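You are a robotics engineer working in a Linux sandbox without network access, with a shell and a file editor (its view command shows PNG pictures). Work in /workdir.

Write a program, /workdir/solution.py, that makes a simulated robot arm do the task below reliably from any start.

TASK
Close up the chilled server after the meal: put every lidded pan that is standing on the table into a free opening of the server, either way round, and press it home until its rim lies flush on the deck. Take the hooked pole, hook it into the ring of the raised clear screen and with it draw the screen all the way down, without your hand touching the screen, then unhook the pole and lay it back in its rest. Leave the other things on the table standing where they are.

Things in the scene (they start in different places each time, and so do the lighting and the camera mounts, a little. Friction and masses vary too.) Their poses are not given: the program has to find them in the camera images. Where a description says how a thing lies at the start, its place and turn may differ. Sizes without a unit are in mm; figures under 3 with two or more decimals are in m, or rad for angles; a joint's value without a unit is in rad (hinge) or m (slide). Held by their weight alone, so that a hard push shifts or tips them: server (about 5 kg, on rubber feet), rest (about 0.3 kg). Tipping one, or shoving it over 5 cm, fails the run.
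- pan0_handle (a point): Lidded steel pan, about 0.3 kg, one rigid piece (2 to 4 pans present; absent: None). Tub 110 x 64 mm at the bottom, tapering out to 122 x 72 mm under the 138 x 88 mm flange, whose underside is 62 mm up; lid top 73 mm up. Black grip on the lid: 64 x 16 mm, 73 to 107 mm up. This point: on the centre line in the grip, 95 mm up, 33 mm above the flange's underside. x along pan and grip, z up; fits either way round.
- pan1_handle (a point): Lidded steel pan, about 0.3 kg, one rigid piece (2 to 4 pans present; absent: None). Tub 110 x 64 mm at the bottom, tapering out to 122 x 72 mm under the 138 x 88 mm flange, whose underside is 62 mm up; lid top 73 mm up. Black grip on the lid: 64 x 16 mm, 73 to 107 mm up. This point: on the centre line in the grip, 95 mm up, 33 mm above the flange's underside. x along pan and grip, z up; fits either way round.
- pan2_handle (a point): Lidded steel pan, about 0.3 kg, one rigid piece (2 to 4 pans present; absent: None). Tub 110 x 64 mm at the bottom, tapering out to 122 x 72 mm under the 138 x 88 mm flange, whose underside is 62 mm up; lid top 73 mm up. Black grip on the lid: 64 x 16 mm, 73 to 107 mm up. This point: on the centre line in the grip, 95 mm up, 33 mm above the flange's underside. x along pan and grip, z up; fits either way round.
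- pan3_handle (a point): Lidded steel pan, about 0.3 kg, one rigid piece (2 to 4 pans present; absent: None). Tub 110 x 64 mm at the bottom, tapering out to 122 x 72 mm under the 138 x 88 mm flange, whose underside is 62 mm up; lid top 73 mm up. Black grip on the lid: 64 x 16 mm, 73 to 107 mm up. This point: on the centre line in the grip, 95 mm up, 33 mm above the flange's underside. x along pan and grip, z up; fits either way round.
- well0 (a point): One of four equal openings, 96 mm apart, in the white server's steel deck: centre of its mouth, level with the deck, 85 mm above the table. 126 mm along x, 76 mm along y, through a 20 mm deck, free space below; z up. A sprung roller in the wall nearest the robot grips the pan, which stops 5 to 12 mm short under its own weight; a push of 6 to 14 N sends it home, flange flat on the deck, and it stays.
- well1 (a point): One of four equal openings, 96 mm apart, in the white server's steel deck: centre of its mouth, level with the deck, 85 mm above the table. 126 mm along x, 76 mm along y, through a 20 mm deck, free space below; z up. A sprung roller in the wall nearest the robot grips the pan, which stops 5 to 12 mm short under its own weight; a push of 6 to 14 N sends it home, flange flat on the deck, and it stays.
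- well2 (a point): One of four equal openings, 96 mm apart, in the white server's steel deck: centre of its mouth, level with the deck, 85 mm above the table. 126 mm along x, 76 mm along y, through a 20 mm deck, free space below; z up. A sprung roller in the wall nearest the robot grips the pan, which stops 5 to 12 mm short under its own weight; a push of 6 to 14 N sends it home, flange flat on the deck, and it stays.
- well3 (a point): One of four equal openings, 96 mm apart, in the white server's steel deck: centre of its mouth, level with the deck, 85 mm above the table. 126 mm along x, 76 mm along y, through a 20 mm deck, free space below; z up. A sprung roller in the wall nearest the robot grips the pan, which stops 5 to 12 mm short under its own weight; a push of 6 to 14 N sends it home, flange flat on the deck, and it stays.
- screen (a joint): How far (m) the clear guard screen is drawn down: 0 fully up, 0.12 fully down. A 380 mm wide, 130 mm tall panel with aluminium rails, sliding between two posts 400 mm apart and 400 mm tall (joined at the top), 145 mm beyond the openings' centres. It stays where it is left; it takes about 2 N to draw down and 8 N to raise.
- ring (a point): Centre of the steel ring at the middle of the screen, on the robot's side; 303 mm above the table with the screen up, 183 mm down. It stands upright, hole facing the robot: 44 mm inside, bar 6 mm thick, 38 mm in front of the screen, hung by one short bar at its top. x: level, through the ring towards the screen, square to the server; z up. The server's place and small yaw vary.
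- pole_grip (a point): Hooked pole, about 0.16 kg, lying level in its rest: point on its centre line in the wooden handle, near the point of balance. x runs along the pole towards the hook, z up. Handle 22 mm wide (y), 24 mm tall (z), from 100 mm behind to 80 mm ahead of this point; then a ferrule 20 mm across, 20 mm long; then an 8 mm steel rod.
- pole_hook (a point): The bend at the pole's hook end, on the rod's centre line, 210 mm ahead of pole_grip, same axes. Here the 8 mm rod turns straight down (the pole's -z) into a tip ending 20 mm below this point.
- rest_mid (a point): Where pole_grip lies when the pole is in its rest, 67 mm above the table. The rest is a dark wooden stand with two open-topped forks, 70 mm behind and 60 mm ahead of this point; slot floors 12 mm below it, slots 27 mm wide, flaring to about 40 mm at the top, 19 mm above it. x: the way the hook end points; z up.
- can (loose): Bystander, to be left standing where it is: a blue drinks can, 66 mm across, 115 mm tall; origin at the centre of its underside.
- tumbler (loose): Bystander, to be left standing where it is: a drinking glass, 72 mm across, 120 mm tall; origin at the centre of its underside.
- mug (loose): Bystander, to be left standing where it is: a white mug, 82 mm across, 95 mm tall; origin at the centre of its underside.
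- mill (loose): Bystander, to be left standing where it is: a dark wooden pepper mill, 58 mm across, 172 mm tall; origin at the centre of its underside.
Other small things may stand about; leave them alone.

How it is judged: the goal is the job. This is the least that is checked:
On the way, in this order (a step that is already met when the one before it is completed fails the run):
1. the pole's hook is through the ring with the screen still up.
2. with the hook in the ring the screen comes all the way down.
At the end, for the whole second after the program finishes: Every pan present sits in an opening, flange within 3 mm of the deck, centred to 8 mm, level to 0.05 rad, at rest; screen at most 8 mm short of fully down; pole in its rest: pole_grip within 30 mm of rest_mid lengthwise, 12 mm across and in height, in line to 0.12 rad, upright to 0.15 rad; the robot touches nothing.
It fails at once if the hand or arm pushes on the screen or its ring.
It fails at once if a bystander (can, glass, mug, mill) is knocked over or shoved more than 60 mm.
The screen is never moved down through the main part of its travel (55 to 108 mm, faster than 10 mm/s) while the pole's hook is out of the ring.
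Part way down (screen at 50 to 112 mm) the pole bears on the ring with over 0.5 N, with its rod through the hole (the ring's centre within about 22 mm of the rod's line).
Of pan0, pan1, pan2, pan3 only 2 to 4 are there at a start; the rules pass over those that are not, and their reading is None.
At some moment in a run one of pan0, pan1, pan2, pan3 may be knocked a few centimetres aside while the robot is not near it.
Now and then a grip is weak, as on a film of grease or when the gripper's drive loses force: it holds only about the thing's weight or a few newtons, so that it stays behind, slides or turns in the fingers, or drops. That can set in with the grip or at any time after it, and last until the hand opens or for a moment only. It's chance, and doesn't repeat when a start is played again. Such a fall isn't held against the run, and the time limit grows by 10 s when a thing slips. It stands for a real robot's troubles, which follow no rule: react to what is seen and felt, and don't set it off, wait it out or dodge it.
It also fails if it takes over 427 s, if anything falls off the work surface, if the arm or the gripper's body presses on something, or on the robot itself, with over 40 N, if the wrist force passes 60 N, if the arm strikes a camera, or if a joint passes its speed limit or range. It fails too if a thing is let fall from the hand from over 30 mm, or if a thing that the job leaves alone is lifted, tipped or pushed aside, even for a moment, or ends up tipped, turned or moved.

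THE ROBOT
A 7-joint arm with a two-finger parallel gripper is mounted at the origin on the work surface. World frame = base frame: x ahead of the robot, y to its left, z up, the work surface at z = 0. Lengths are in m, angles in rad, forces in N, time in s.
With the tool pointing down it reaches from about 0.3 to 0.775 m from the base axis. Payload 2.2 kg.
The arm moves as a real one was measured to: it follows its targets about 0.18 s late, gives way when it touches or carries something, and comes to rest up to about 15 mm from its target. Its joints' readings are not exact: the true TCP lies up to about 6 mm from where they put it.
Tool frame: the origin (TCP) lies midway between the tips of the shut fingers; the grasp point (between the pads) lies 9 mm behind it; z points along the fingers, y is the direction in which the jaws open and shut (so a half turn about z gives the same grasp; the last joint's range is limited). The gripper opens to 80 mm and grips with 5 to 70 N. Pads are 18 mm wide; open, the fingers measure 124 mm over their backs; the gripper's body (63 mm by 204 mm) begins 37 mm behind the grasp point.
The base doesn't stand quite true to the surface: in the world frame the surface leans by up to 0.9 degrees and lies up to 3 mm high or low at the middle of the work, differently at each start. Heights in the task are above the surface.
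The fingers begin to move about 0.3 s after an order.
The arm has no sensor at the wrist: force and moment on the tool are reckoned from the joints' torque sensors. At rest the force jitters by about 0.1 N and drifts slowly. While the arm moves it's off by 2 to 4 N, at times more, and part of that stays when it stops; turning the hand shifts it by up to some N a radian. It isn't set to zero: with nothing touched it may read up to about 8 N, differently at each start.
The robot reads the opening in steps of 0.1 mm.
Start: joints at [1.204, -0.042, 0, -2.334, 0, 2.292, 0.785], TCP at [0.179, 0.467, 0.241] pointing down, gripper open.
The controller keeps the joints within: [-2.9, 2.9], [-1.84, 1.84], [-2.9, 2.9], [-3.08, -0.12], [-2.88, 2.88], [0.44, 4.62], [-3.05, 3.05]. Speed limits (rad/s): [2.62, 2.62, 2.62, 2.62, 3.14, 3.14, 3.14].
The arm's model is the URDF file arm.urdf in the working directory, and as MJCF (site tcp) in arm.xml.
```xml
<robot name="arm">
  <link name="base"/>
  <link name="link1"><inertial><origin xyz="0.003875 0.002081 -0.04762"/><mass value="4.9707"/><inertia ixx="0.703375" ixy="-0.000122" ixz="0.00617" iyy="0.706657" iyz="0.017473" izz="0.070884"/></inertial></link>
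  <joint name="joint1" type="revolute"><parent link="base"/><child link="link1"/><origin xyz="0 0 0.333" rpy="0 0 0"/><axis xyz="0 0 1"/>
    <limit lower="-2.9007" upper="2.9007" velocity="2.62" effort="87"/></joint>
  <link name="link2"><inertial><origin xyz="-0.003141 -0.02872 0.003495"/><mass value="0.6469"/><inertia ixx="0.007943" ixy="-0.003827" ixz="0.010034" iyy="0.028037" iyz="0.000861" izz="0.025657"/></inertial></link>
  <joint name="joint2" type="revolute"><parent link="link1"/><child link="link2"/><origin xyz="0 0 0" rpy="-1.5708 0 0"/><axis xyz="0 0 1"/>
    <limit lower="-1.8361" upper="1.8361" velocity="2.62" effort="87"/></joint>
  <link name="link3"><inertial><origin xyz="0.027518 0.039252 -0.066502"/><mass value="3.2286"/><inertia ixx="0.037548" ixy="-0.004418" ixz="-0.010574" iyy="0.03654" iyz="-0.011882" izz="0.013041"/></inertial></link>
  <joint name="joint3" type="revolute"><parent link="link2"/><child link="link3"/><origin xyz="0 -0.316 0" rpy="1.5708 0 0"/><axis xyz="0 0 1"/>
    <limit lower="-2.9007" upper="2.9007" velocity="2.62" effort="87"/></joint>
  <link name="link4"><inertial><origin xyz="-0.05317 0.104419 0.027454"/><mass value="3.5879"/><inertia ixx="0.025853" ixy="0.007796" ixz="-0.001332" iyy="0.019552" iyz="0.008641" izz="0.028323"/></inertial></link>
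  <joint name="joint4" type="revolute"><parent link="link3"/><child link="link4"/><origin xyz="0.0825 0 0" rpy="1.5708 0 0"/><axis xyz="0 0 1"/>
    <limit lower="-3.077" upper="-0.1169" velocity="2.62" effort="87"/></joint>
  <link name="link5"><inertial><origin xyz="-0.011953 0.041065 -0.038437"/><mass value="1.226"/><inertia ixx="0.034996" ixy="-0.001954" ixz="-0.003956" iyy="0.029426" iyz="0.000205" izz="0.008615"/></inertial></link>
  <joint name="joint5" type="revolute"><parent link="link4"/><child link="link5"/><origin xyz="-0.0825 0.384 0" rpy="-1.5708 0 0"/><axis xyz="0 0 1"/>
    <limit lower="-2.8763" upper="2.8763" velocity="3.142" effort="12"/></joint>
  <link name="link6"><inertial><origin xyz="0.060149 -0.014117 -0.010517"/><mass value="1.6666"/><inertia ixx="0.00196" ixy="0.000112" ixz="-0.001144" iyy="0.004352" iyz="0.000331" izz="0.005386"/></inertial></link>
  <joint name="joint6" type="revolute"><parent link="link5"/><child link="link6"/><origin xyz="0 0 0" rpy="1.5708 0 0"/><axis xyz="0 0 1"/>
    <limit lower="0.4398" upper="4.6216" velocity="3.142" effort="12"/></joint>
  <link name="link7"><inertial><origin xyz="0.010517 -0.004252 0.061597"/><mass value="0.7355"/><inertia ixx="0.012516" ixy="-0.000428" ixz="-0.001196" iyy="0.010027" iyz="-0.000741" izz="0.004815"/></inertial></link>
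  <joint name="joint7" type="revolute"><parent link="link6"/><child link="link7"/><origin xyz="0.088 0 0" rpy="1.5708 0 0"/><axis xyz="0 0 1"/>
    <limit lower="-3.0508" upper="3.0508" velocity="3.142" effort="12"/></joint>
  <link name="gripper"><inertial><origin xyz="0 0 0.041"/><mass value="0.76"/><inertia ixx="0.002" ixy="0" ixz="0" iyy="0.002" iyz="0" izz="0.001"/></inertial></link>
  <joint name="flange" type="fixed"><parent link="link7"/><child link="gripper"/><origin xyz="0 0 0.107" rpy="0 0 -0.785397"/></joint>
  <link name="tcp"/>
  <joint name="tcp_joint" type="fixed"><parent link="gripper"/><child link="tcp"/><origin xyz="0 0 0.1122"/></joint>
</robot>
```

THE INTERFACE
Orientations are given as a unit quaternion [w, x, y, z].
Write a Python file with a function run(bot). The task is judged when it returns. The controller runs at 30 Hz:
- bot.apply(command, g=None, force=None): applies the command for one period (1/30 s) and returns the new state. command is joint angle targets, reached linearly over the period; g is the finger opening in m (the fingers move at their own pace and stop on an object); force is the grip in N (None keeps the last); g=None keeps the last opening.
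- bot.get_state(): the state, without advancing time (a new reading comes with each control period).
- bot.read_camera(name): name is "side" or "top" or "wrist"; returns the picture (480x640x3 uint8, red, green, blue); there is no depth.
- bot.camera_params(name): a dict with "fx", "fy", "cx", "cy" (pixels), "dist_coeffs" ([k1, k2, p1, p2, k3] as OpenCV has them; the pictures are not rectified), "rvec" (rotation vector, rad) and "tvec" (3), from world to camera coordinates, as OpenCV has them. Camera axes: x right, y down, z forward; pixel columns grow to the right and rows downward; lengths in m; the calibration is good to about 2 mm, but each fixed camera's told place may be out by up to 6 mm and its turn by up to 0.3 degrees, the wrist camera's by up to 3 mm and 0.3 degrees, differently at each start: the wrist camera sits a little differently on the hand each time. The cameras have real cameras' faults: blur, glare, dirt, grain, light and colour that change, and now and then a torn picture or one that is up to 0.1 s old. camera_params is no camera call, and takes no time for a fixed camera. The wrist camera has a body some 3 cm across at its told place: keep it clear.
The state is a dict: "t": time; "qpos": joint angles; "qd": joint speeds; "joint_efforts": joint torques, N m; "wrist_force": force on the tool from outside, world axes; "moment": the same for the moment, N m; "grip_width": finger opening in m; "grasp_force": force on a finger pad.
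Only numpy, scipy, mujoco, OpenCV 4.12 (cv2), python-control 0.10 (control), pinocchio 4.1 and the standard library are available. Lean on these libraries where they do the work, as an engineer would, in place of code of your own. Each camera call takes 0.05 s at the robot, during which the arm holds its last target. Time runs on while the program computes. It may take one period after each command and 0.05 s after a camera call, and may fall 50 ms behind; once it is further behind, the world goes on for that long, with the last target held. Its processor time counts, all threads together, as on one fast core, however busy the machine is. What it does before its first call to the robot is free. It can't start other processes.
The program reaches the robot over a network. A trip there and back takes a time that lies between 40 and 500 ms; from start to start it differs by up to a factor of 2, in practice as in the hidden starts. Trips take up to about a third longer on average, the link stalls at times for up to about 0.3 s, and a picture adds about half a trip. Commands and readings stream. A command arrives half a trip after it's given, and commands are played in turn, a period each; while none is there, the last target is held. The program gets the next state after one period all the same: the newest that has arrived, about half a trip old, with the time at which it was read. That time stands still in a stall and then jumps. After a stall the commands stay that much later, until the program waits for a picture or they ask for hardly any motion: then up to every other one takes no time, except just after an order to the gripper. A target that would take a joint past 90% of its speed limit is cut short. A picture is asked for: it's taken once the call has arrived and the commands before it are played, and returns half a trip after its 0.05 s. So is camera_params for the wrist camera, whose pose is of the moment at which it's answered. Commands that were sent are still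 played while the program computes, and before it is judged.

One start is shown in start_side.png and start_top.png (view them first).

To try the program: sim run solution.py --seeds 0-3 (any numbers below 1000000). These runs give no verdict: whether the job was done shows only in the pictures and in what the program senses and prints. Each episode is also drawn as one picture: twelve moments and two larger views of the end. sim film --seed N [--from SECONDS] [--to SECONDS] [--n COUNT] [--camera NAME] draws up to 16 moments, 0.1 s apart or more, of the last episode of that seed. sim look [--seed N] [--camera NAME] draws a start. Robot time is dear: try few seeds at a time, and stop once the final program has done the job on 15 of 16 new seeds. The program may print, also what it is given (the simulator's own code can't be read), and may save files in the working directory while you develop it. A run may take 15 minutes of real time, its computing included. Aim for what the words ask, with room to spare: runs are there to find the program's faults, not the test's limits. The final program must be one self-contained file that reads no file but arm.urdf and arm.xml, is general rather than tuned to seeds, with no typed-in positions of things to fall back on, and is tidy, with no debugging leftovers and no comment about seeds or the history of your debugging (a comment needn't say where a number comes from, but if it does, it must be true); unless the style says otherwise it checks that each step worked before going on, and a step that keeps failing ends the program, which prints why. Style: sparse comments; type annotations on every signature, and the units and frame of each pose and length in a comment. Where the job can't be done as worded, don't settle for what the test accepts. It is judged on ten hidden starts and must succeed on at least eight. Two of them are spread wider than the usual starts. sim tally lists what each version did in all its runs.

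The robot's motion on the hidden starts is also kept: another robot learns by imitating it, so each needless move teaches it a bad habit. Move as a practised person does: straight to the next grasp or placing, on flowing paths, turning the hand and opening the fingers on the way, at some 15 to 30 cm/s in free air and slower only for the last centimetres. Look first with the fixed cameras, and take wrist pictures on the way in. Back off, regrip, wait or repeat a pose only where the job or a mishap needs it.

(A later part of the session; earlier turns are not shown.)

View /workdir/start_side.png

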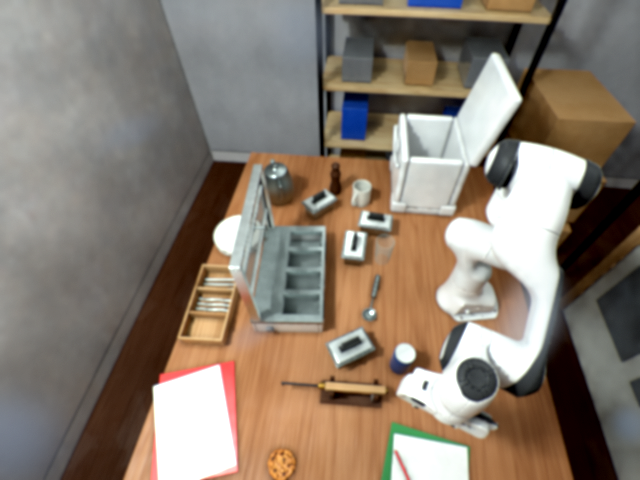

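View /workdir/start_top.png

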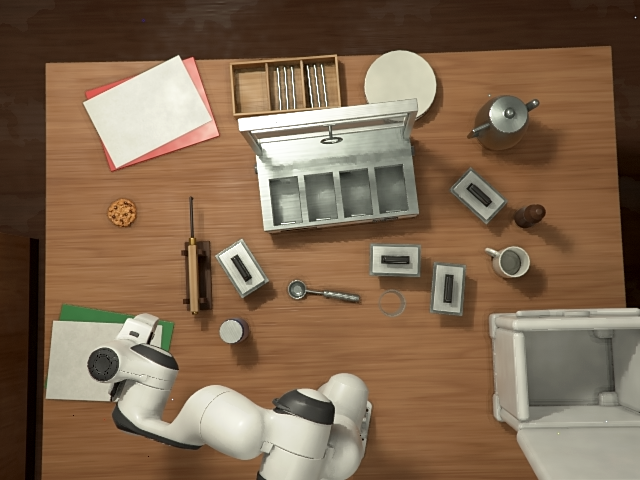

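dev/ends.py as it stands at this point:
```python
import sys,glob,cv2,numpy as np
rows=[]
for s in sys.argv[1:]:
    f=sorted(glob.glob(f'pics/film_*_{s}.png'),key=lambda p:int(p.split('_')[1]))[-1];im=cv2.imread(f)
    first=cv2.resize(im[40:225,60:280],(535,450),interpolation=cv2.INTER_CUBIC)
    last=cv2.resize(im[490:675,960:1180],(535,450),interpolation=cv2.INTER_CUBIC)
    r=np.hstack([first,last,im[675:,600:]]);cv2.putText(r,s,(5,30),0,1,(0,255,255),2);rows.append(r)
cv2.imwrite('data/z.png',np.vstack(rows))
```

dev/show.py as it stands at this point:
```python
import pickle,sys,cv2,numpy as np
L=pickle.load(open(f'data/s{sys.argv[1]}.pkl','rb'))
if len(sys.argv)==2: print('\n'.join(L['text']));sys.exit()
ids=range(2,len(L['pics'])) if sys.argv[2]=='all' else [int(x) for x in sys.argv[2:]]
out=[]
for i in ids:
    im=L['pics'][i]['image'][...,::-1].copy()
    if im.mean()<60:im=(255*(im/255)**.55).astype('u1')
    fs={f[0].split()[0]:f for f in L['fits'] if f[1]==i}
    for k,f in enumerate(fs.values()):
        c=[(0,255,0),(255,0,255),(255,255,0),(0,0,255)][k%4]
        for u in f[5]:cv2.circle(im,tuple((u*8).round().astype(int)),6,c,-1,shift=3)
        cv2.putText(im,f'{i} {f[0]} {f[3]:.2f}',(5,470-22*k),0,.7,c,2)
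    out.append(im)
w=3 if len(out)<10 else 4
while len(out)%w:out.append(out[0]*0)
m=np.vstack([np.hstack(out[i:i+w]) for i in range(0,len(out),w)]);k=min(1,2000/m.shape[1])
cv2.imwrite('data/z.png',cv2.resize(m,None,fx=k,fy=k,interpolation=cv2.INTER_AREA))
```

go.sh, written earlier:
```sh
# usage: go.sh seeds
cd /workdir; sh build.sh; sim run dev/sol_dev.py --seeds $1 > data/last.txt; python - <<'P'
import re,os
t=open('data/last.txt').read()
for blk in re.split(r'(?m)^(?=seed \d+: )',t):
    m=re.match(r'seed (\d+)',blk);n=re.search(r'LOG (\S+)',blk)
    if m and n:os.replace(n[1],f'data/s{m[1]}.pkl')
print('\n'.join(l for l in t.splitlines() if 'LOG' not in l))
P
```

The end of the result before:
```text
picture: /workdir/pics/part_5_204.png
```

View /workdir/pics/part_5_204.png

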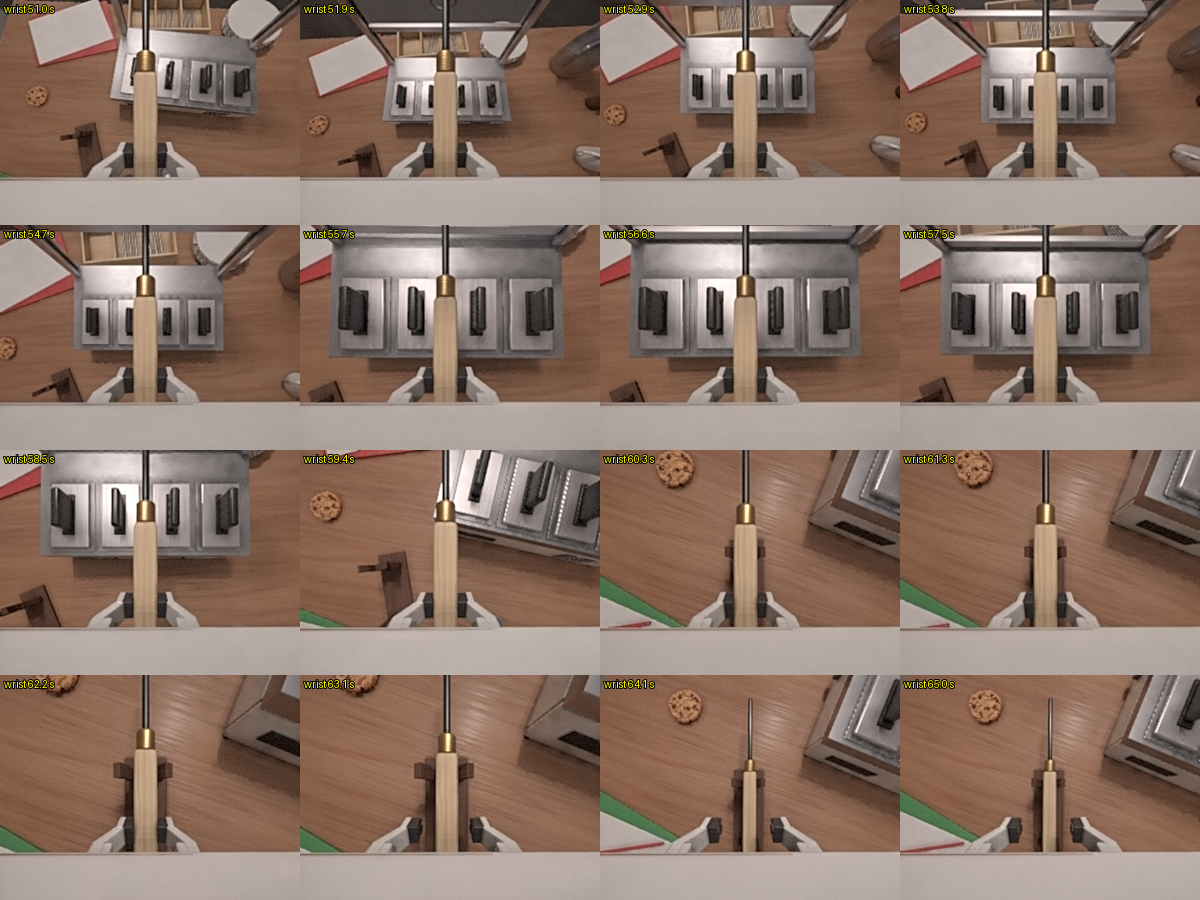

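```bash
cd /workdir && sim run solution.py --seeds 210-215; python dev/ends.py 210 211 212; cp data/z.png data/z1.png; python dev/ends.py 213 214 215; sim tally | tail -3
```

```text
seed 210: ran (68.36 s, 1.57 s of it while the program computed)
  peaks (forces smoothed over 0.04 s; joint_speed as a share of its limit): {'wrist_N': 23.15, 'joint_speed': 0.54}
  printed:
    Done: pans seated, screen down, pole in its rest
seed 211: ran (65.28 s, 1.69 s of it while the program computed)
  peaks (forces smoothed over 0.04 s; joint_speed as a share of its limit): {'wrist_N': 24.38, 'joint_speed': 0.42}
  printed:
    A pan was not held firmly
    Done: pans seated, screen down, pole in its rest
seed 212: ran (66.24 s, 1.59 s of it while the program computed)
  peaks (forces smoothed over 0.04 s; joint_speed as a share of its limit): {'wrist_N': 24.07, 'joint_speed': 0.51}
  printed:
    Done: pans seated, screen down, pole in its rest
seed 213: ran (62.38 s, 1.45 s of it while the program computed)
  peaks (forces smoothed over 0.04 s; joint_speed as a share of its limit): {'wrist_N': 23.35, 'joint_speed': 0.54}
  printed:
    A pan was not held firmly
    Done: pans seated, screen down, pole in its rest
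seed 214: ran (59.91 s, 1.52 s of it while the program computed)
  peaks (forces smoothed over 0.04 s; joint_speed as a share of its limit): {'wrist_N': 23.98, 'joint_speed': 0.51}
  printed:
    Done: pans seated, screen down, pole in its rest
seed 215: ran (67.2 s, 2.23 s of it while the program computed)
  peaks (forces smoothed over 0.04 s; joint_speed as a share of its limit): {'wrist_N': 38.94, 'joint_speed': 0.28}
  printed:
    A pan was not held firmly
    A pan was not held firmly
    A pan was not held firmly
    A pan was not held firmly
    A pan was not held firmly
    A pan was not held firmly
    A pan was not held firmly
    A pan was not held firmly
    A pan was not held firmly
    Stopped: the pans keep getting away
seed 210 drawn, picture: /workdir/pics/film_98_210.png
seed 211 drawn, picture: /workdir/pics/film_98_211.png
seed 212 drawn, picture: /workdir/pics/film_98_212.png
seed 213 drawn, picture: /workdir/pics/film_98_213.png
seed 214 drawn, picture: /workdir/pics/film_98_214.png
seed 215 drawn, picture: /workdir/pics/film_98_215.png
6 run
version 13, dev/sol_dev.py: 4 runs, on seeds 52,54,71,109; peak wrist force 24 N, highest fall 0 mm, largest shift of a thing to be left alone 0 mm
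version 14, dev/sol_dev.py: 6 runs, on seeds 33-34,37,39,71,109; peak wrist force 26 N, highest fall 65 mm, largest shift of a thing to be left alone 0 mm
version 15, solution.py as it stands: 16 runs, on seeds 200-215; peak wrist force 39 N, highest fall 3 mm, largest shift of a thing to be left alone 11 mm
```

View /workdir/pics/film_98_215.png

View /workdir/data/z1.png

View /workdir/data/z.png

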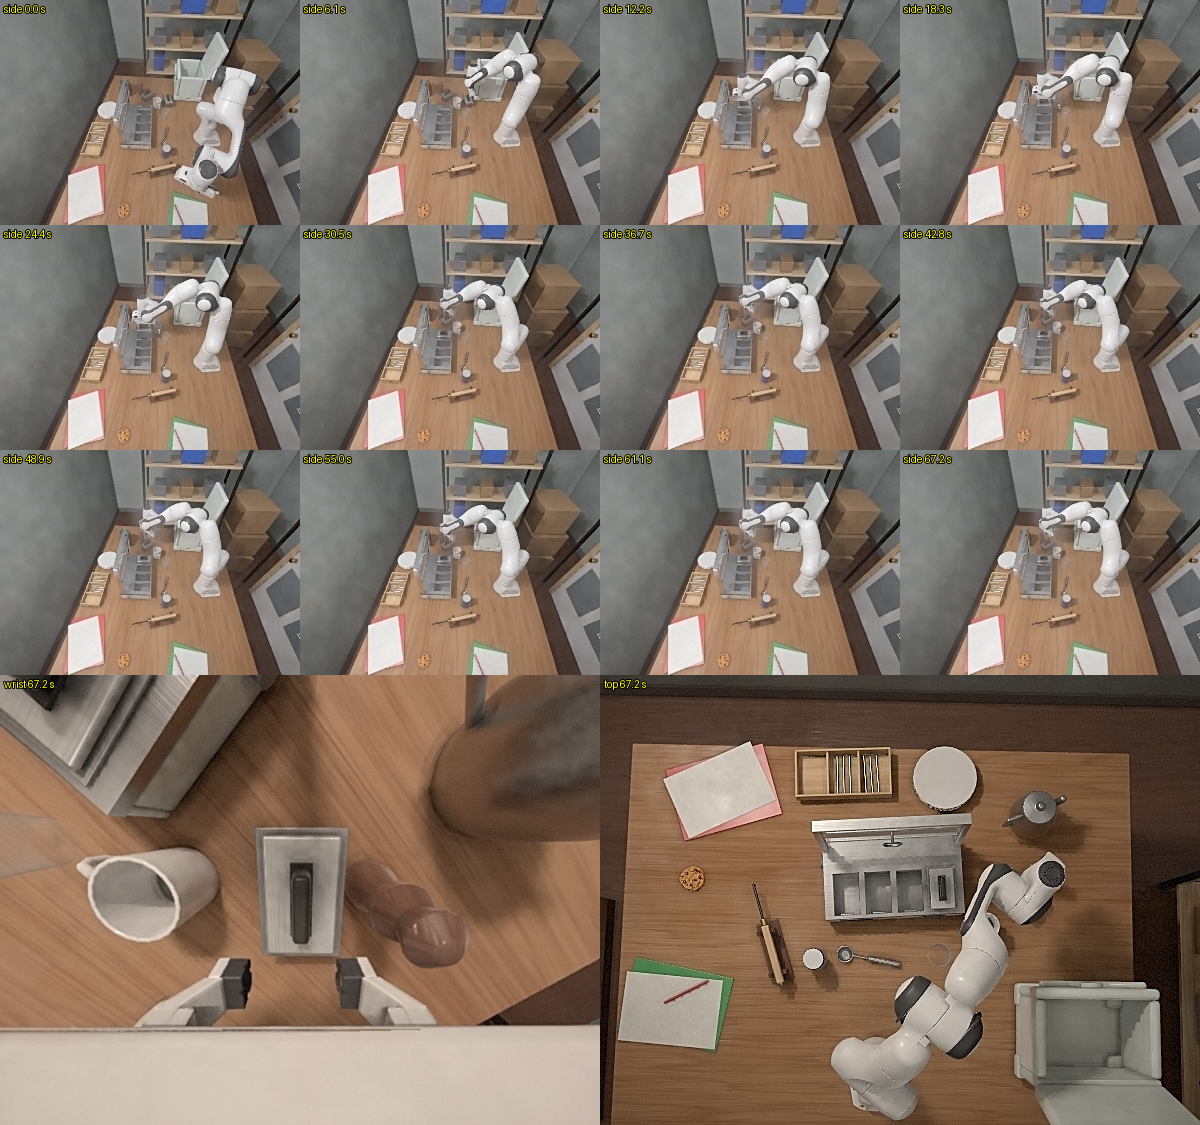

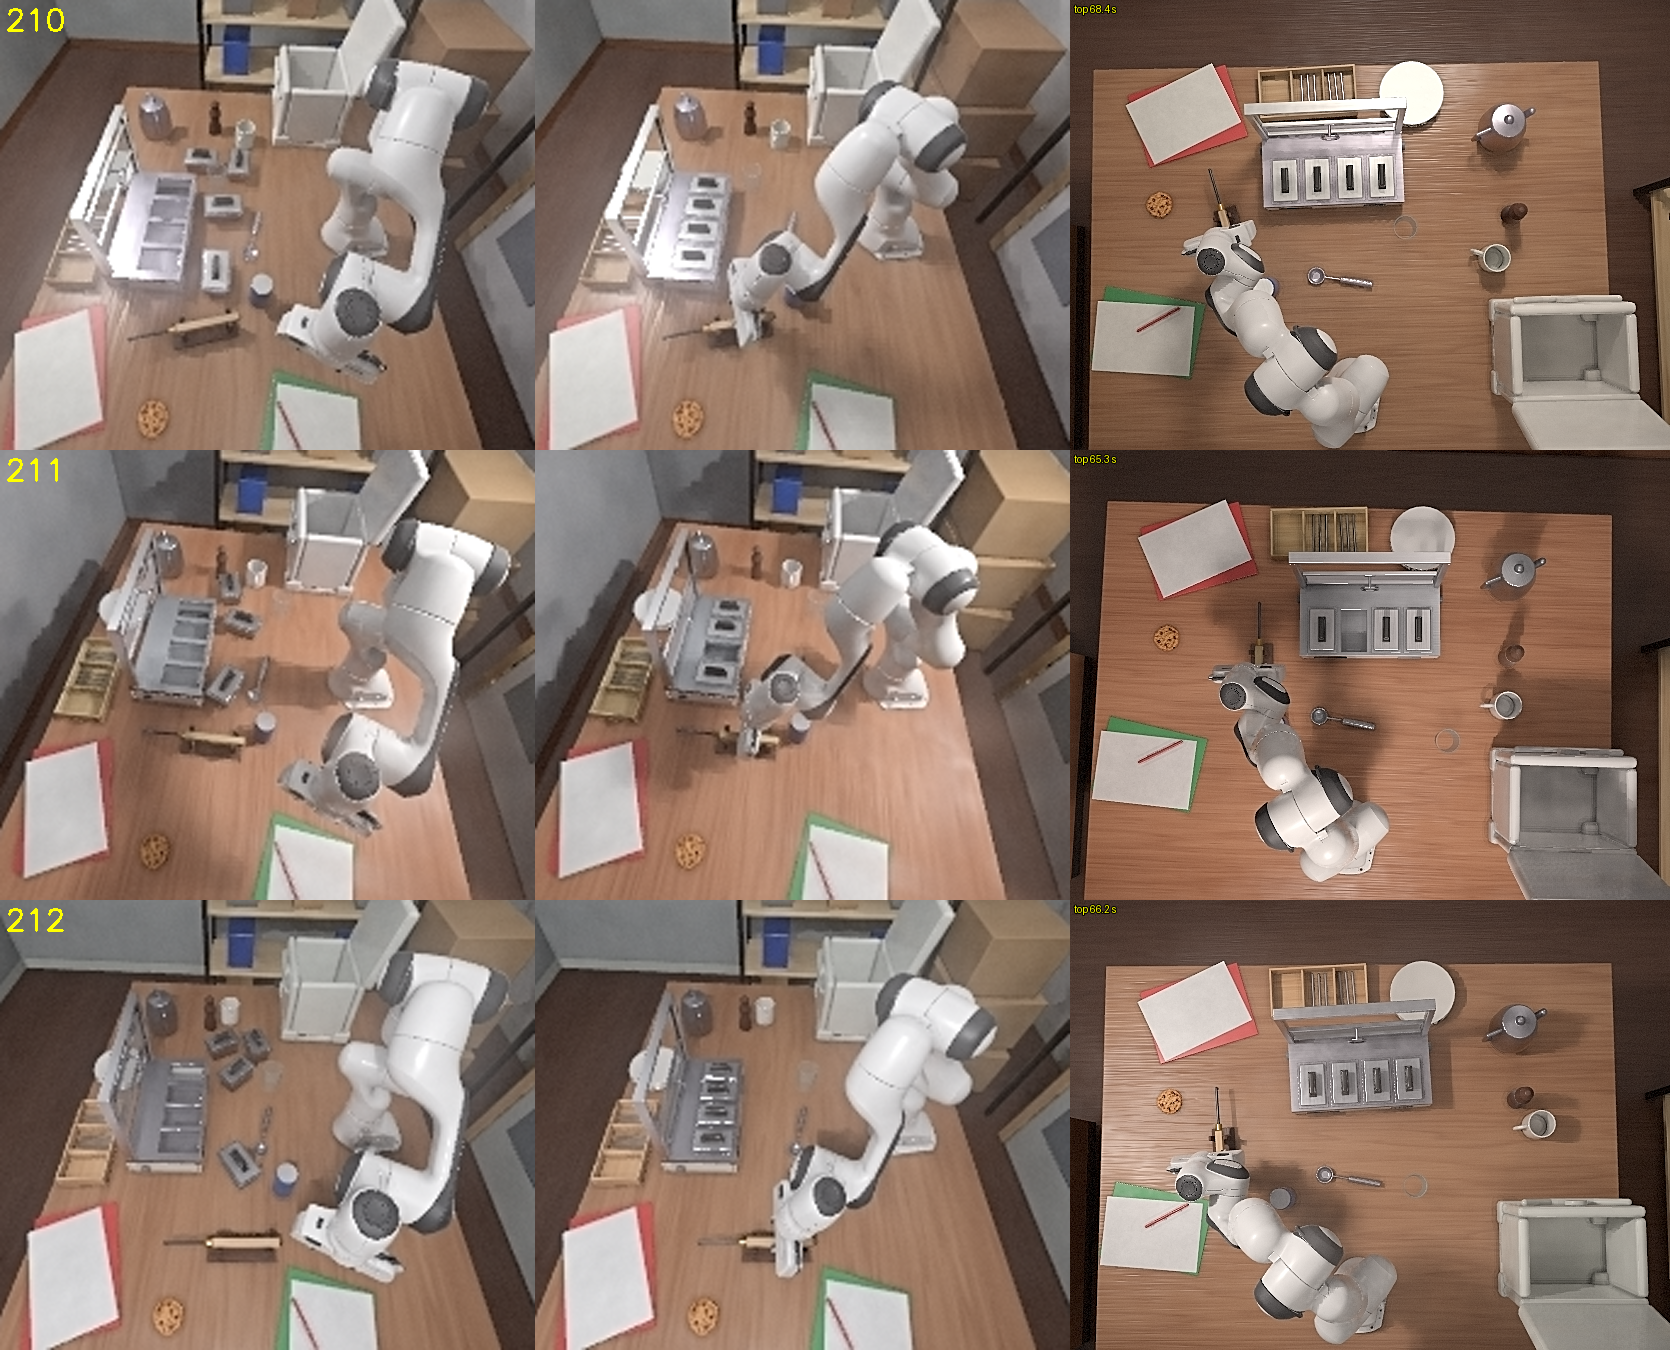

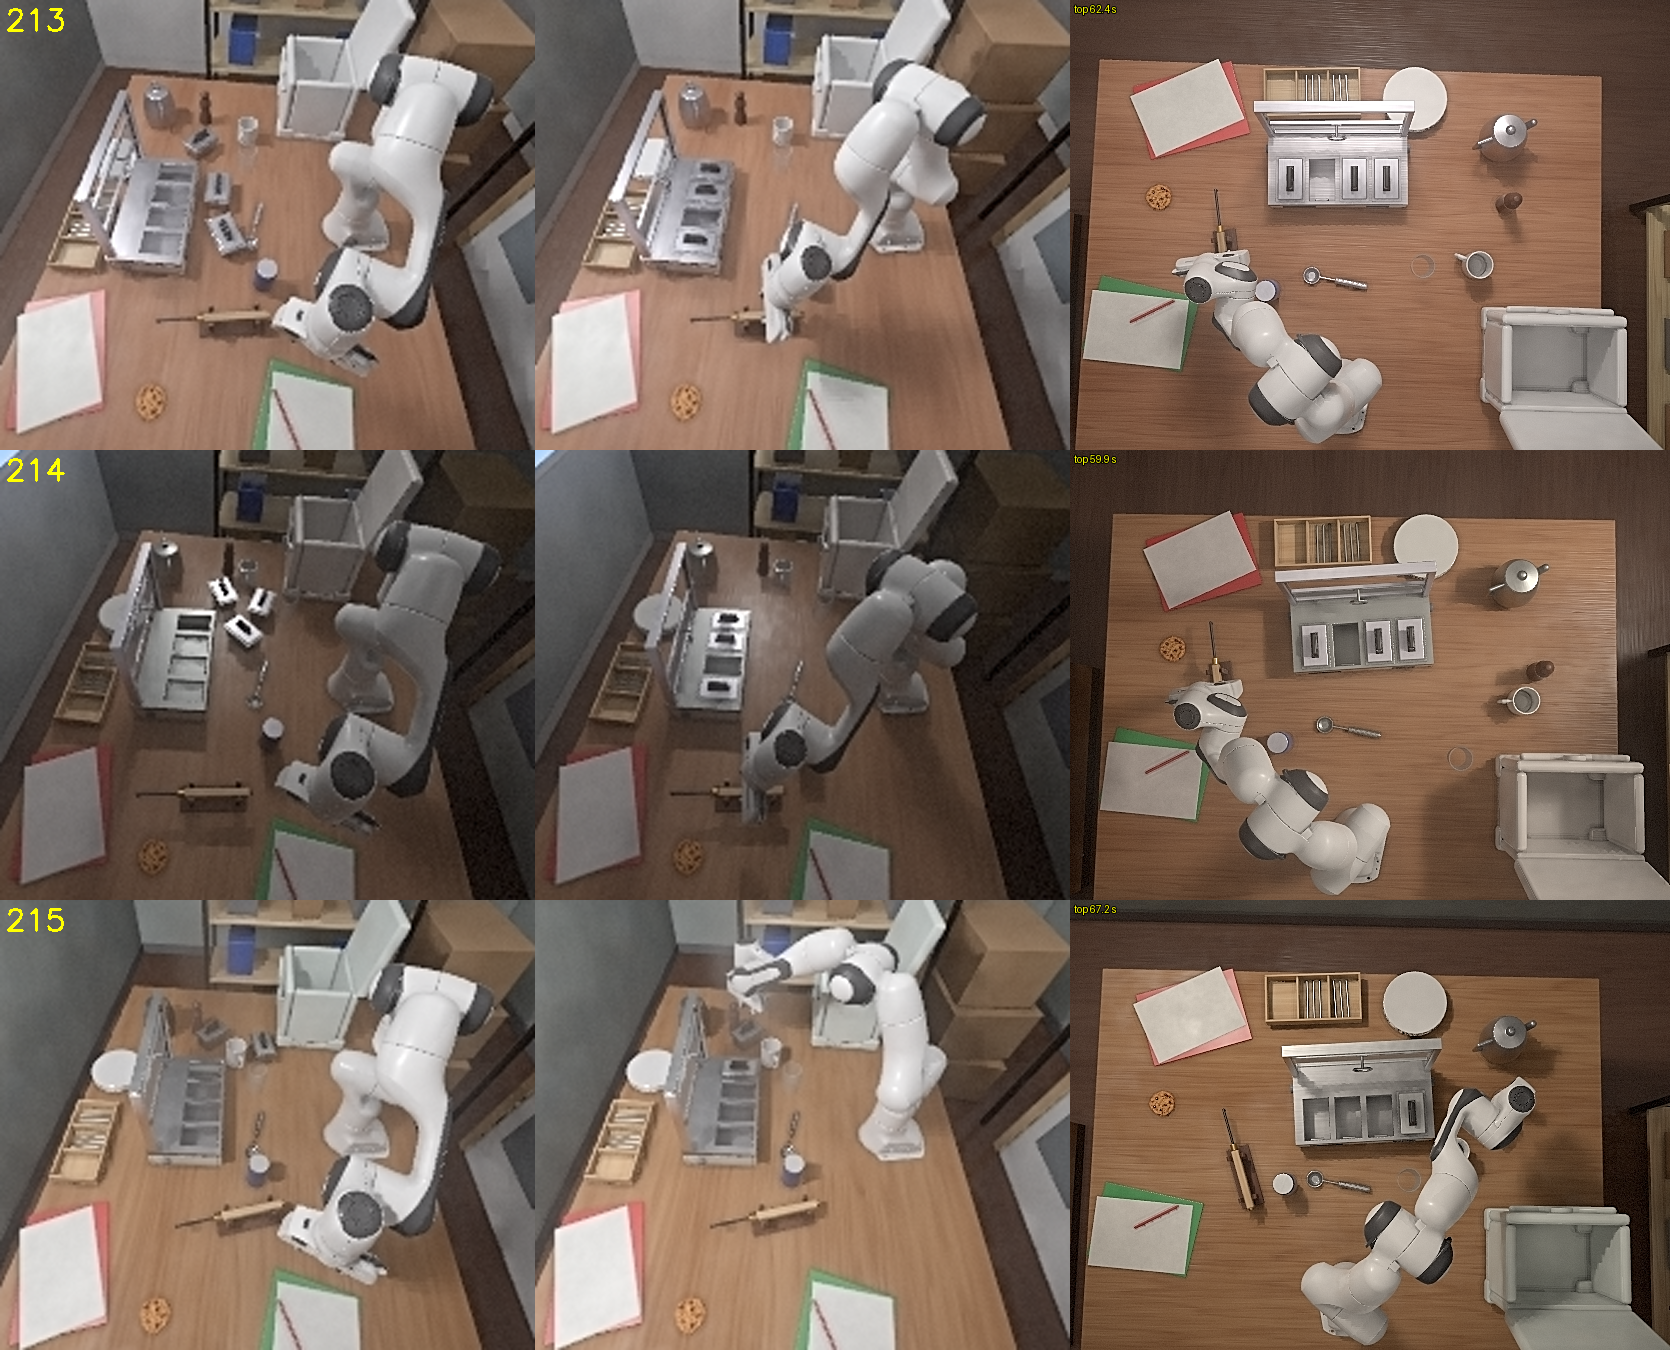

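```bash
cd /workdir && cp solution.py /tmp/solution_v15.py; cp -r src /tmp/src_v15; sim film --seed 215 --from 5 --to 32 --n 16 --camera wrist; sh go.sh 215 | tail -30; python dev/show.py 215 | cut -c1-220 | head -90; ls dev data | head -100; cat dev/lib.py
```

```text
picture: /workdir/pics/part_6_215.png
seed 215: ran (68.73 s, 2.58 s of it while the program computed)
  peaks (forces smoothed over 0.04 s; joint_speed as a share of its limit): {'wrist_N': 38.89, 'joint_speed': 0.28}
  printed:
    A pan was not held firmly
    A pan was not held firmly
    A pan was not held firmly
    A pan was not held firmly
    A pan was not held firmly
    A pan was not held firmly
    A pan was not held firmly
    A pan was not held firmly
    A pan was not held firmly
    Stopped: the pans keep getting away
seed 215 drawn, picture: /workdir/pics/film_99_215.png
1 run
  1.62 plan 0.775 [ 0.      0.     -0.006   1.5708  0.      0.    ] 0 0
  6.13 pan 0.90 pic 2 sup 0.62 n 179 sc 1.06 [ 0.3074 -0.3757  0.0997] [-1.3152 -0.0019 -0.0015]
  6.13 moved [ 0.009   0.0031  0.0047 -0.0014 -0.0019  0.0461] False
 11.12 held pic 3 sup 0.56 n 105 sc 0.90 [ 0.5252 -0.1914  0.2098] [ 0.0714 -0.0001  0.0011]
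 11.21 server pic 3 sup 0.80 n 128 sc 0.88 [ 0.5138 -0.0484  0.0833] [ 0.0856  0.0032 -0.0085]
 13.90 held pic 4 sup 0.48 n 95 sc 0.87 [ 0.5272 -0.1896  0.122 ] [ 0.0874 -0.0025 -0.0121]
 13.90 short [0.0011 0.0019 0.0045] 0.006711264673653441 F 27.6
 14.83 held pic 5 sup 0.53 n 108 sc 0.87 [ 0.528  -0.1888  0.1229] [ 0.0859 -0.0016 -0.0162]
 15.00 slipped pic 5 sup 0.60 n 129 sc 0.90 [ 0.5278 -0.1891  0.121 ] [ 0.0875 -0.0006 -0.0495]
 15.00 short [0.002  0.0026 0.0054] 0.009053134676121915 F 34.3
 15.90 held pic 6 sup 0.56 n 118 sc 0.86 [ 0.5278 -0.1887  0.1225] [ 0.0851 -0.0007 -0.0211]
 16.09 slipped pic 6 sup 0.58 n 127 sc 0.88 [ 0.5278 -0.189   0.1207] [ 0.0872  0.0002 -0.0537]
 16.09 short [0.0018 0.0027 0.005 ] 0.013219378605997003 F 41.3
 17.81 held pic 7 sup 0.53 n 106 sc 0.93 [ 0.5253 -0.1906  0.2028] [ 0.0878  0.0045 -0.0139]
 17.95 slipped pic 7 sup 0.63 n 137 sc 0.97 [ 0.5252 -0.1899  0.2033] [ 0.0881  0.0045 -0.0431]
 17.95 server pic 7 sup 0.72 n 115 sc 0.87 [ 0.5131 -0.048   0.0831] [ 0.0871  0.0035 -0.0104]
 20.24 held pic 8 sup 0.61 n 128 sc 0.89 [ 0.5271 -0.189   0.1224] [ 0.0888 -0.0021 -0.0192]
 20.24 short [0.0015 0.0019 0.0048] 0.010450716770353693 F 31.9
 21.11 held pic 9 sup 0.62 n 133 sc 0.90 [ 0.5281 -0.1887  0.1222] [ 0.0889 -0.0009 -0.0232]
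 21.27 slipped pic 9 sup 0.60 n 124 sc 0.90 [ 0.5279 -0.1889  0.121 ] [ 0.0897 -0.0002 -0.0462]
 21.27 short [0.0026 0.0021 0.0047] 0.013555318023055558 F 39.1
 22.18 held pic 10 sup 0.59 n 125 sc 0.89 [ 0.5268 -0.1888  0.1217] [ 0.0896 -0.0002 -0.0276]
 22.38 slipped pic 10 sup 0.59 n 127 sc 0.91 [ 0.527  -0.1887  0.1214] [ 0.0902 -0.0002 -0.0385]
 22.38 short [0.0012 0.0022 0.0042] 0.01767692350333258 F 45.5
 24.08 held pic 11 sup 0.60 n 125 sc 0.96 [ 0.5258 -0.189   0.204 ] [ 0.0854  0.0041 -0.0182]
 24.27 slipped pic 11 sup 0.64 n 139 sc 0.96 [ 0.5258 -0.1887  0.2041] [ 0.0852  0.0037 -0.0323]
 24.27 server pic 11 sup 0.72 n 114 sc 0.87 [ 0.5135 -0.0483  0.0844] [ 0.0898  0.0017 -0.0127]
 26.56 held pic 12 sup 0.60 n 134 sc 0.90 [ 0.5276 -0.1902  0.1216] [ 0.092  -0.0017 -0.0175]
 26.56 short [0.0012 0.001  0.0024] 0.00589827168241632 F 28.7
 26.95 plan 0.341 [-0.012   0.     -0.006   6.2832  0.      0.    ] 1 0
 29.32 pan 1.00 pic 13 sup 0.75 n 207 sc 1.19 [ 0.5247 -0.43    0.0985] [0.8598 0.0028 0.0005]
 29.32 moved [ 0.0011 -0.0036  0.0052  0.0005  0.0028  0.0221] False
 31.68 pan lost at [ 0.5247 -0.43    0.0985] w 0.000476
 33.21 pan 0.97 pic 14 sup 0.76 n 220 sc 1.18 [ 0.5245 -0.4299  0.0987] [ 0.8622  0.0109 -0.0065]
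 33.27 plan 0.279 [-0.012   0.     -0.006   6.2832  0.      0.    ] 1 0
 35.72 pan lost at [ 0.5245 -0.4299  0.0987] w 0.000476
 37.25 pan 0.98 pic 15 sup 0.75 n 210 sc 1.20 [ 0.5245 -0.4298  0.0996] [ 0.8603  0.0099 -0.0071]
 37.31 plan 0.278 [-0.012   0.     -0.006   6.2832  0.      0.    ] 1 0
 39.71 pan lost at [ 0.5245 -0.4298  0.0996] w 0.000476
 41.27 pan 0.98 pic 16 sup 0.78 n 217 sc 1.18 [ 0.5245 -0.4301  0.0993] [ 0.861  0.01  -0.007]
 41.33 plan 0.279 [-0.012   0.     -0.006   6.2832  0.      0.    ] 1 0
 43.80 pan lost at [ 0.5245 -0.4301  0.0993] w 0.000476
 45.33 pan 0.98 pic 17 sup 0.78 n 221 sc 1.19 [ 0.5245 -0.43    0.0984] [ 0.8622  0.0112 -0.0063]
 45.39 plan 0.279 [-0.012   0.     -0.006   6.2832  0.      0.    ] 1 0
 49.28 pan lost at [ 0.5208 -0.4271  0.1071] w 0.015589
 50.96 pan 0.98 pic 18 sup 0.76 n 214 sc 1.20 [ 0.5213 -0.4275  0.0984] [ 0.8621  0.0109 -0.0072]
 51.02 plan 0.277 [-0.012   0.     -0.006   6.2832  0.      0.    ] 1 0
 53.48 pan lost at [ 0.5213 -0.4275  0.0984] w 0.000476
 55.05 pan 0.98 pic 19 sup 0.76 n 209 sc 1.18 [ 0.5217 -0.4275  0.0997] [ 0.8621  0.011  -0.0068]
 55.12 plan 0.277 [-0.012   0.     -0.006   6.2832  0.      0.    ] 1 0
 57.54 pan lost at [ 0.5217 -0.4275  0.0997] w 0.000476
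 59.13 pan 1.00 pic 20 sup 0.74 n 201 sc 1.20 [ 0.5215 -0.4274  0.0997] [ 0.8621  0.0103 -0.0069]
 59.19 plan 0.277 [-0.012   0.     -0.006   6.2832  0.      0.    ] 1 0
 61.56 pan lost at [ 0.5215 -0.4274  0.0997] w 0.000476
 63.10 pan 0.99 pic 21 sup 0.75 n 203 sc 1.21 [ 0.5215 -0.4275  0.0988] [ 0.8616  0.0106 -0.0064]
 63.18 plan 0.277 [-0.012   0.     -0.006   6.2832  0.      0.    ] 1 0
 65.63 pan lost at [ 0.5215 -0.4275  0.0988] w 0.000476
 67.19 pan 0.99 pic 22 sup 0.74 n 200 sc 1.21 [ 0.5215 -0.4274  0.0993] [ 0.8619  0.01   -0.007 ]
data:
cap_1799221124427101765.pkl
cap_1799221124743337572.pkl
cap_1799221124859545535.pkl
cap_1799221126117191244.pkl
cap_1799222226891399939.pkl
cap_1799222226959422697.pkl
cap_1799222227002031238.pkl
cap_1799222227042650207.pkl
cap_1799222231801845411.pkl
cap_1799222231961054205.pkl
cap_1799222232028070383.pkl
cap_1799222232076735138.pkl
cap_1799222238095685353.pkl
cap_1799222238107538481.pkl
cap_1799222238350096735.pkl
cap_1799222238481720189.pkl
cap_1799222244822457674.pkl
cap_1799222244943025640.pkl
cap_1799222245144814355.pkl
cap_1799222245336911002.pkl
cap_1799222251205253069.pkl
cap_1799222251256239866.pkl
cap_1799222252104401433.pkl
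cap_1799222252104993803.pkl
cap_1799222257484717031.pkl
cap_1799222257503304514.pkl
cap_1799222258627491308.pkl
cap_1799222258684871599.pkl
cap_1799222264462726972.pkl
cap_1799222264463442722.pkl
cap_1799222265287716912.pkl
cap_1799222265348073915.pkl
cap_1799222271090197732.pkl
cap_1799222271105796153.pkl
cap_1799222271990435836.pkl
cap_1799222272188685808.pkl
cap_1799222277545010949.pkl
cap_1799222277692919695.pkl
cap_1799222278734597050.pkl
cap_1799222278775547119.pkl
caplog.txt
ex0.pkl
faults
last.txt
m0.png
m1.png
m2.png
mill.pkl
obs.pkl
pairs.pkl
res.pkl
run_1799223124509287575.pkl
run_1799223195251446783.pkl
s0.pkl
s109.pkl
s11.pkl
s15.pkl
s19.pkl
s20.pkl
s21.pkl
s215.pkl
s22.pkl
s23.pkl
s24.pkl
s25.pkl
s26.pkl
s27.pkl
s28.pkl
s29.pkl
s30.pkl
s31.pkl
s32.pkl
s33.pkl
s34.pkl
s35.pkl
s36.pkl
s37.pkl
s38.pkl
s39.pkl
s52.pkl
s54.pkl
s71.pkl
s8.pkl
side_0.png
side_1.png
side_10.png
side_11.png
side_2.png
side_3.png
side_4.png
side_5.png
side_6.png
side_7.png
side_8.png
side_9.png
top_0.png
top_1.png
top_10.png
top_100.png
exec(open('solution.py').read())
import pickle,sys,time
np.set_printoptions(precision=4,suppress=True,linewidth=170)
def load(s): return pickle.load(open(f'data/s{s}.pkl','rb'))
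def view_of(p):
    v=View(p['image'],p['params'],p['camera'])
    if p['name']=='wrist':v.hand=placed(p['hand'],hand_in_view(p['width']))
    return v
def eul(P): return np.r_[P[:3,3],Rotation.from_matrix(P[:3,:3]).as_euler('ZYX')]
```

```bash
cd /workdir && cat > dev/m215.py <<'E'
exec(open('dev/lib.py').read())
L=load(sys.argv[1]);top,side=view_of(L['pics'][0]),view_of(L['pics'][1])
k=Kinematics();q=np.array([1.204,-0.042,0,-2.334,0,2.292,0.785])
S=Scene(top,side,k.links(q))
print('mill',S.mill[:3,3],'can',S.can[:3,3],[eul(p) for p in S.pans])
scores, places = map(np.array, zip(*search_table(top, MILL, 0, [0], count=60)))
feet = places[:, None, :3, 3]
play = shifts(spread(0.012, 0.006), spread(0.016, 0.008), (0,))[:, :3, 3]
a,b=upright_darkness(side, feet + play).max(1),upright_darkness(top, feet + play / 3).max(1)
tk=S.taken(feet[:,0],0.038)
for i in np.argsort(-(2*scores+a+b/2))[:10]: print(feet[i,0],'%.2f %.2f %.2f'%(scores[i],a[i],b[i]),tk[i])
ims=[]
for v,p in((top,L['pics'][0]),(side,L['pics'][1])):
    im=cv2.resize(v.image.astype(np.uint8),None,fx=4,fy=4,interpolation=cv2.INTER_CUBIC)
    for u in v.project(S.loose_points()): cv2.circle(im,tuple(int(x) for x in u*4+1.5),1,(0,255,0),-1)
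    c=(v.project(np.array([0.5,-0.42,0.08]))*4).astype(int);ims.append(np.pad(im,((400,400),(400,400),(0,0)))[c[1]:c[1]+800,c[0]:c[0]+800])
cv2.imwrite('data/z.png',np.hstack(ims)[...,::-1])
E
python dev/m215.py 215; grep -h . /dev/null; for s in 8 11 15 19 20 21 22 24 25 26 27 52 54 71 109; do echo $s $(python dev/show.py $s | grep -E ' short | plan ' | sed -E 's/.*short \[ *([^ ]+) +([^ ]+) +([^ ]+) *\].*F (.*)/\3(\4)/; s/.*plan [^ ]+ \[ *[^ ]+ +[^ ]+ +[^ ]+ +([^ ]+) .*/y\1/'); done
```

View /workdir/data/z.png

View /workdir/pics/part_6_215.png

```text
mill [0.315  0.0975 0.    ] can [0.305  0.1925 0.    ] [array([ 0.5175, -0.4225,  0.095 ,  0.8378,  0.    ,  0.    ]), array([ 0.3025, -0.3675,  0.095 , -1.3614,  0.    ,  0.    ])]
[0.315  0.0975 0.    ] 0.76 0.64 0.29 False
[0.4    0.1125 0.    ] 0.50 0.74 0.97 True
[ 0.4125 -0.1425  0.    ] 0.43 0.90 0.91 True
[0.4   0.075 0.   ] 0.44 0.72 0.86 True
[ 0.41   -0.1075  0.    ] 0.38 0.87 0.79 True
[0.405 0.04  0.   ] 0.46 0.71 0.54 True
[ 0.4125 -0.0725  0.    ] 0.43 0.70 0.43 True
[ 0.42   -0.1825  0.    ] 0.41 0.49 0.93 True
[0.5375 0.12   0.    ] 0.39 0.56 0.57 True
[ 0.4025 -0.01    0.    ] 0.42 0.69 0.10 True
8 y0. 11.94 short [ 0.002 0.0006 -0.0014 -0.009 -0.0014 0.0032] by fk [ 0.0016 0.0007 -0.0015 -0.0043 -0.007 0.0066] F 27.0 y0. 22.52 short [ 0.001 0.0013 -0.0002 -0.0042 -0.0098 0.0034] by fk [ 0.0019 0.0013 0.0001 0.0004 -0.0066 0.002 ] F 26.5
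11 y1.5708 10.59 short [-0.0009 0.001 -0.0029 -0.0143 -0.0135 0.0015] by fk [-0.0012 0.0011 -0.0027 -0.0033 -0.0058 0.0022] F 23.4 y0. 21.85 short [ 0.0008 0.0009 0.0007 -0.006 -0.0031 -0.0017] by fk [ 0.0006 0.001 0.0007 -0.003 -0.003 0.0012] F 25.0
15 y0. 11.30 short [ 0.0011 -0.0001 -0.0021 -0.0089 -0.0056 0.0057] by fk [ 0.0015 -0.0002 -0.0024 -0.0065 -0.0065 0.0039] F 26.4 y0. 20.57 short [ 0.0022 0.0001 -0.0027 -0.0004 0.0038 0.0027] by fk [ 0.001 0.0001 -0.0022 -0.0015 -0.0045 -0.0026] F 25.9
19 y0. y0. 18.31 short [-0.0005 -0.0006 -0.0052 0.005 0.0035 -0.0029] by fk [-0.0009 -0.0007 -0.0048 0.0017 0.0004 -0.0035] F 27.3 y1.5708 y1.5708 29.82 short [-0.0022 0.0018 0.0039 0.0017 -0.0065 -0.0012] by fk [ 0.0032 -0.0021 -0.0065 0.0064 -0.0062 -0.0047] F 24.6 30.66 short [ 0.0001 0.0018 0.0044 0.0061 -0.0054 -0.0027] by fk [ 0.0032 -0.0021 -0.0066 0.0064 -0.0059 -0.0049] F 27.0 31.50 short [-0.0028 0.0014 0.0027 0.0007 -0.0021 -0.0039] by fk [ 0.003 -0.0021 -0.0069 0.0064 -0.0051 -0.0048] F 32.7 35.66 short [-0.0025 0.0016 0.0028 0.0001 -0.0072 -0.0022] by fk [ 0.0037 -0.0019 -0.0065 0.0055 -0.0069 -0.0045] F 28.1 36.52 short [ 0.0012 0.002 0.0043 0.0077 0.0017 -0.0043] by fk [ 0.0036 -0.0019 -0.0066 0.0055 -0.0066 -0.0045] F 31.9 37.27 short [ 0.0007 0.002 0.0044 0.0081 -0.0024 -0.0034] by fk [ 0.0035 -0.002 -0.0069 0.0055 -0.006 -0.0046] F 37.9 41.48 short [-0.0028 0.0014 0.0023 -0.0079 -0.0047 -0.0019] by fk [ 0.0039 -0.0019 -0.0061 0.0048 -0.0074 -0.0051] F 26.2 42.25 short [ 0.0037 -0.0015 -0.0055 0.0106 -0.0041 -0.0043] by fk [ 0.0038 -0.002 -0.0063 0.0048 -0.007 -0.0052] F 30.1
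20 y0. -0.0009(25.3) y0. y0. 0.0006(25.3)
21 y0. -0.0009(25.7) y0. 0.0008(26.2) y-1.5708 0.0015(28.3) y0. -0.0012(28.0)
22 y0. -0.0012(26.0) y0. -0.0011(26.6) y0. -0.0011(27.9)
24 y0. 0.0017(24.3) y0. -0.0006(26.9)
25 y0. -0.0008(26.3) y0. 0.0002(25.5)
26 y3.1416 0.0007(26.2) y0. 0.001(24.5) y0. 0.0002(26.9) y6.2832
27 y0. 0.(27.2) y0. -0.001(25.7) y0. -0.0022(27.1) y0. -0.0016(26.7)
52 y3.1416 y3.1416 0.0017(25.4) y0. 0.0005(27.0) y1.5708 y1.5708 0.0017(26.7) y0. y0. 0.0013(25.3)
54 y0. -0.0014(26.9) y3.1416 -0.0013(27.8)
71 y6.2832 0.0006(29.3) y0. 0.0019(29.4)
109 y6.2832 0.001(27.8) y1.5708 0.0007(28.3)
```

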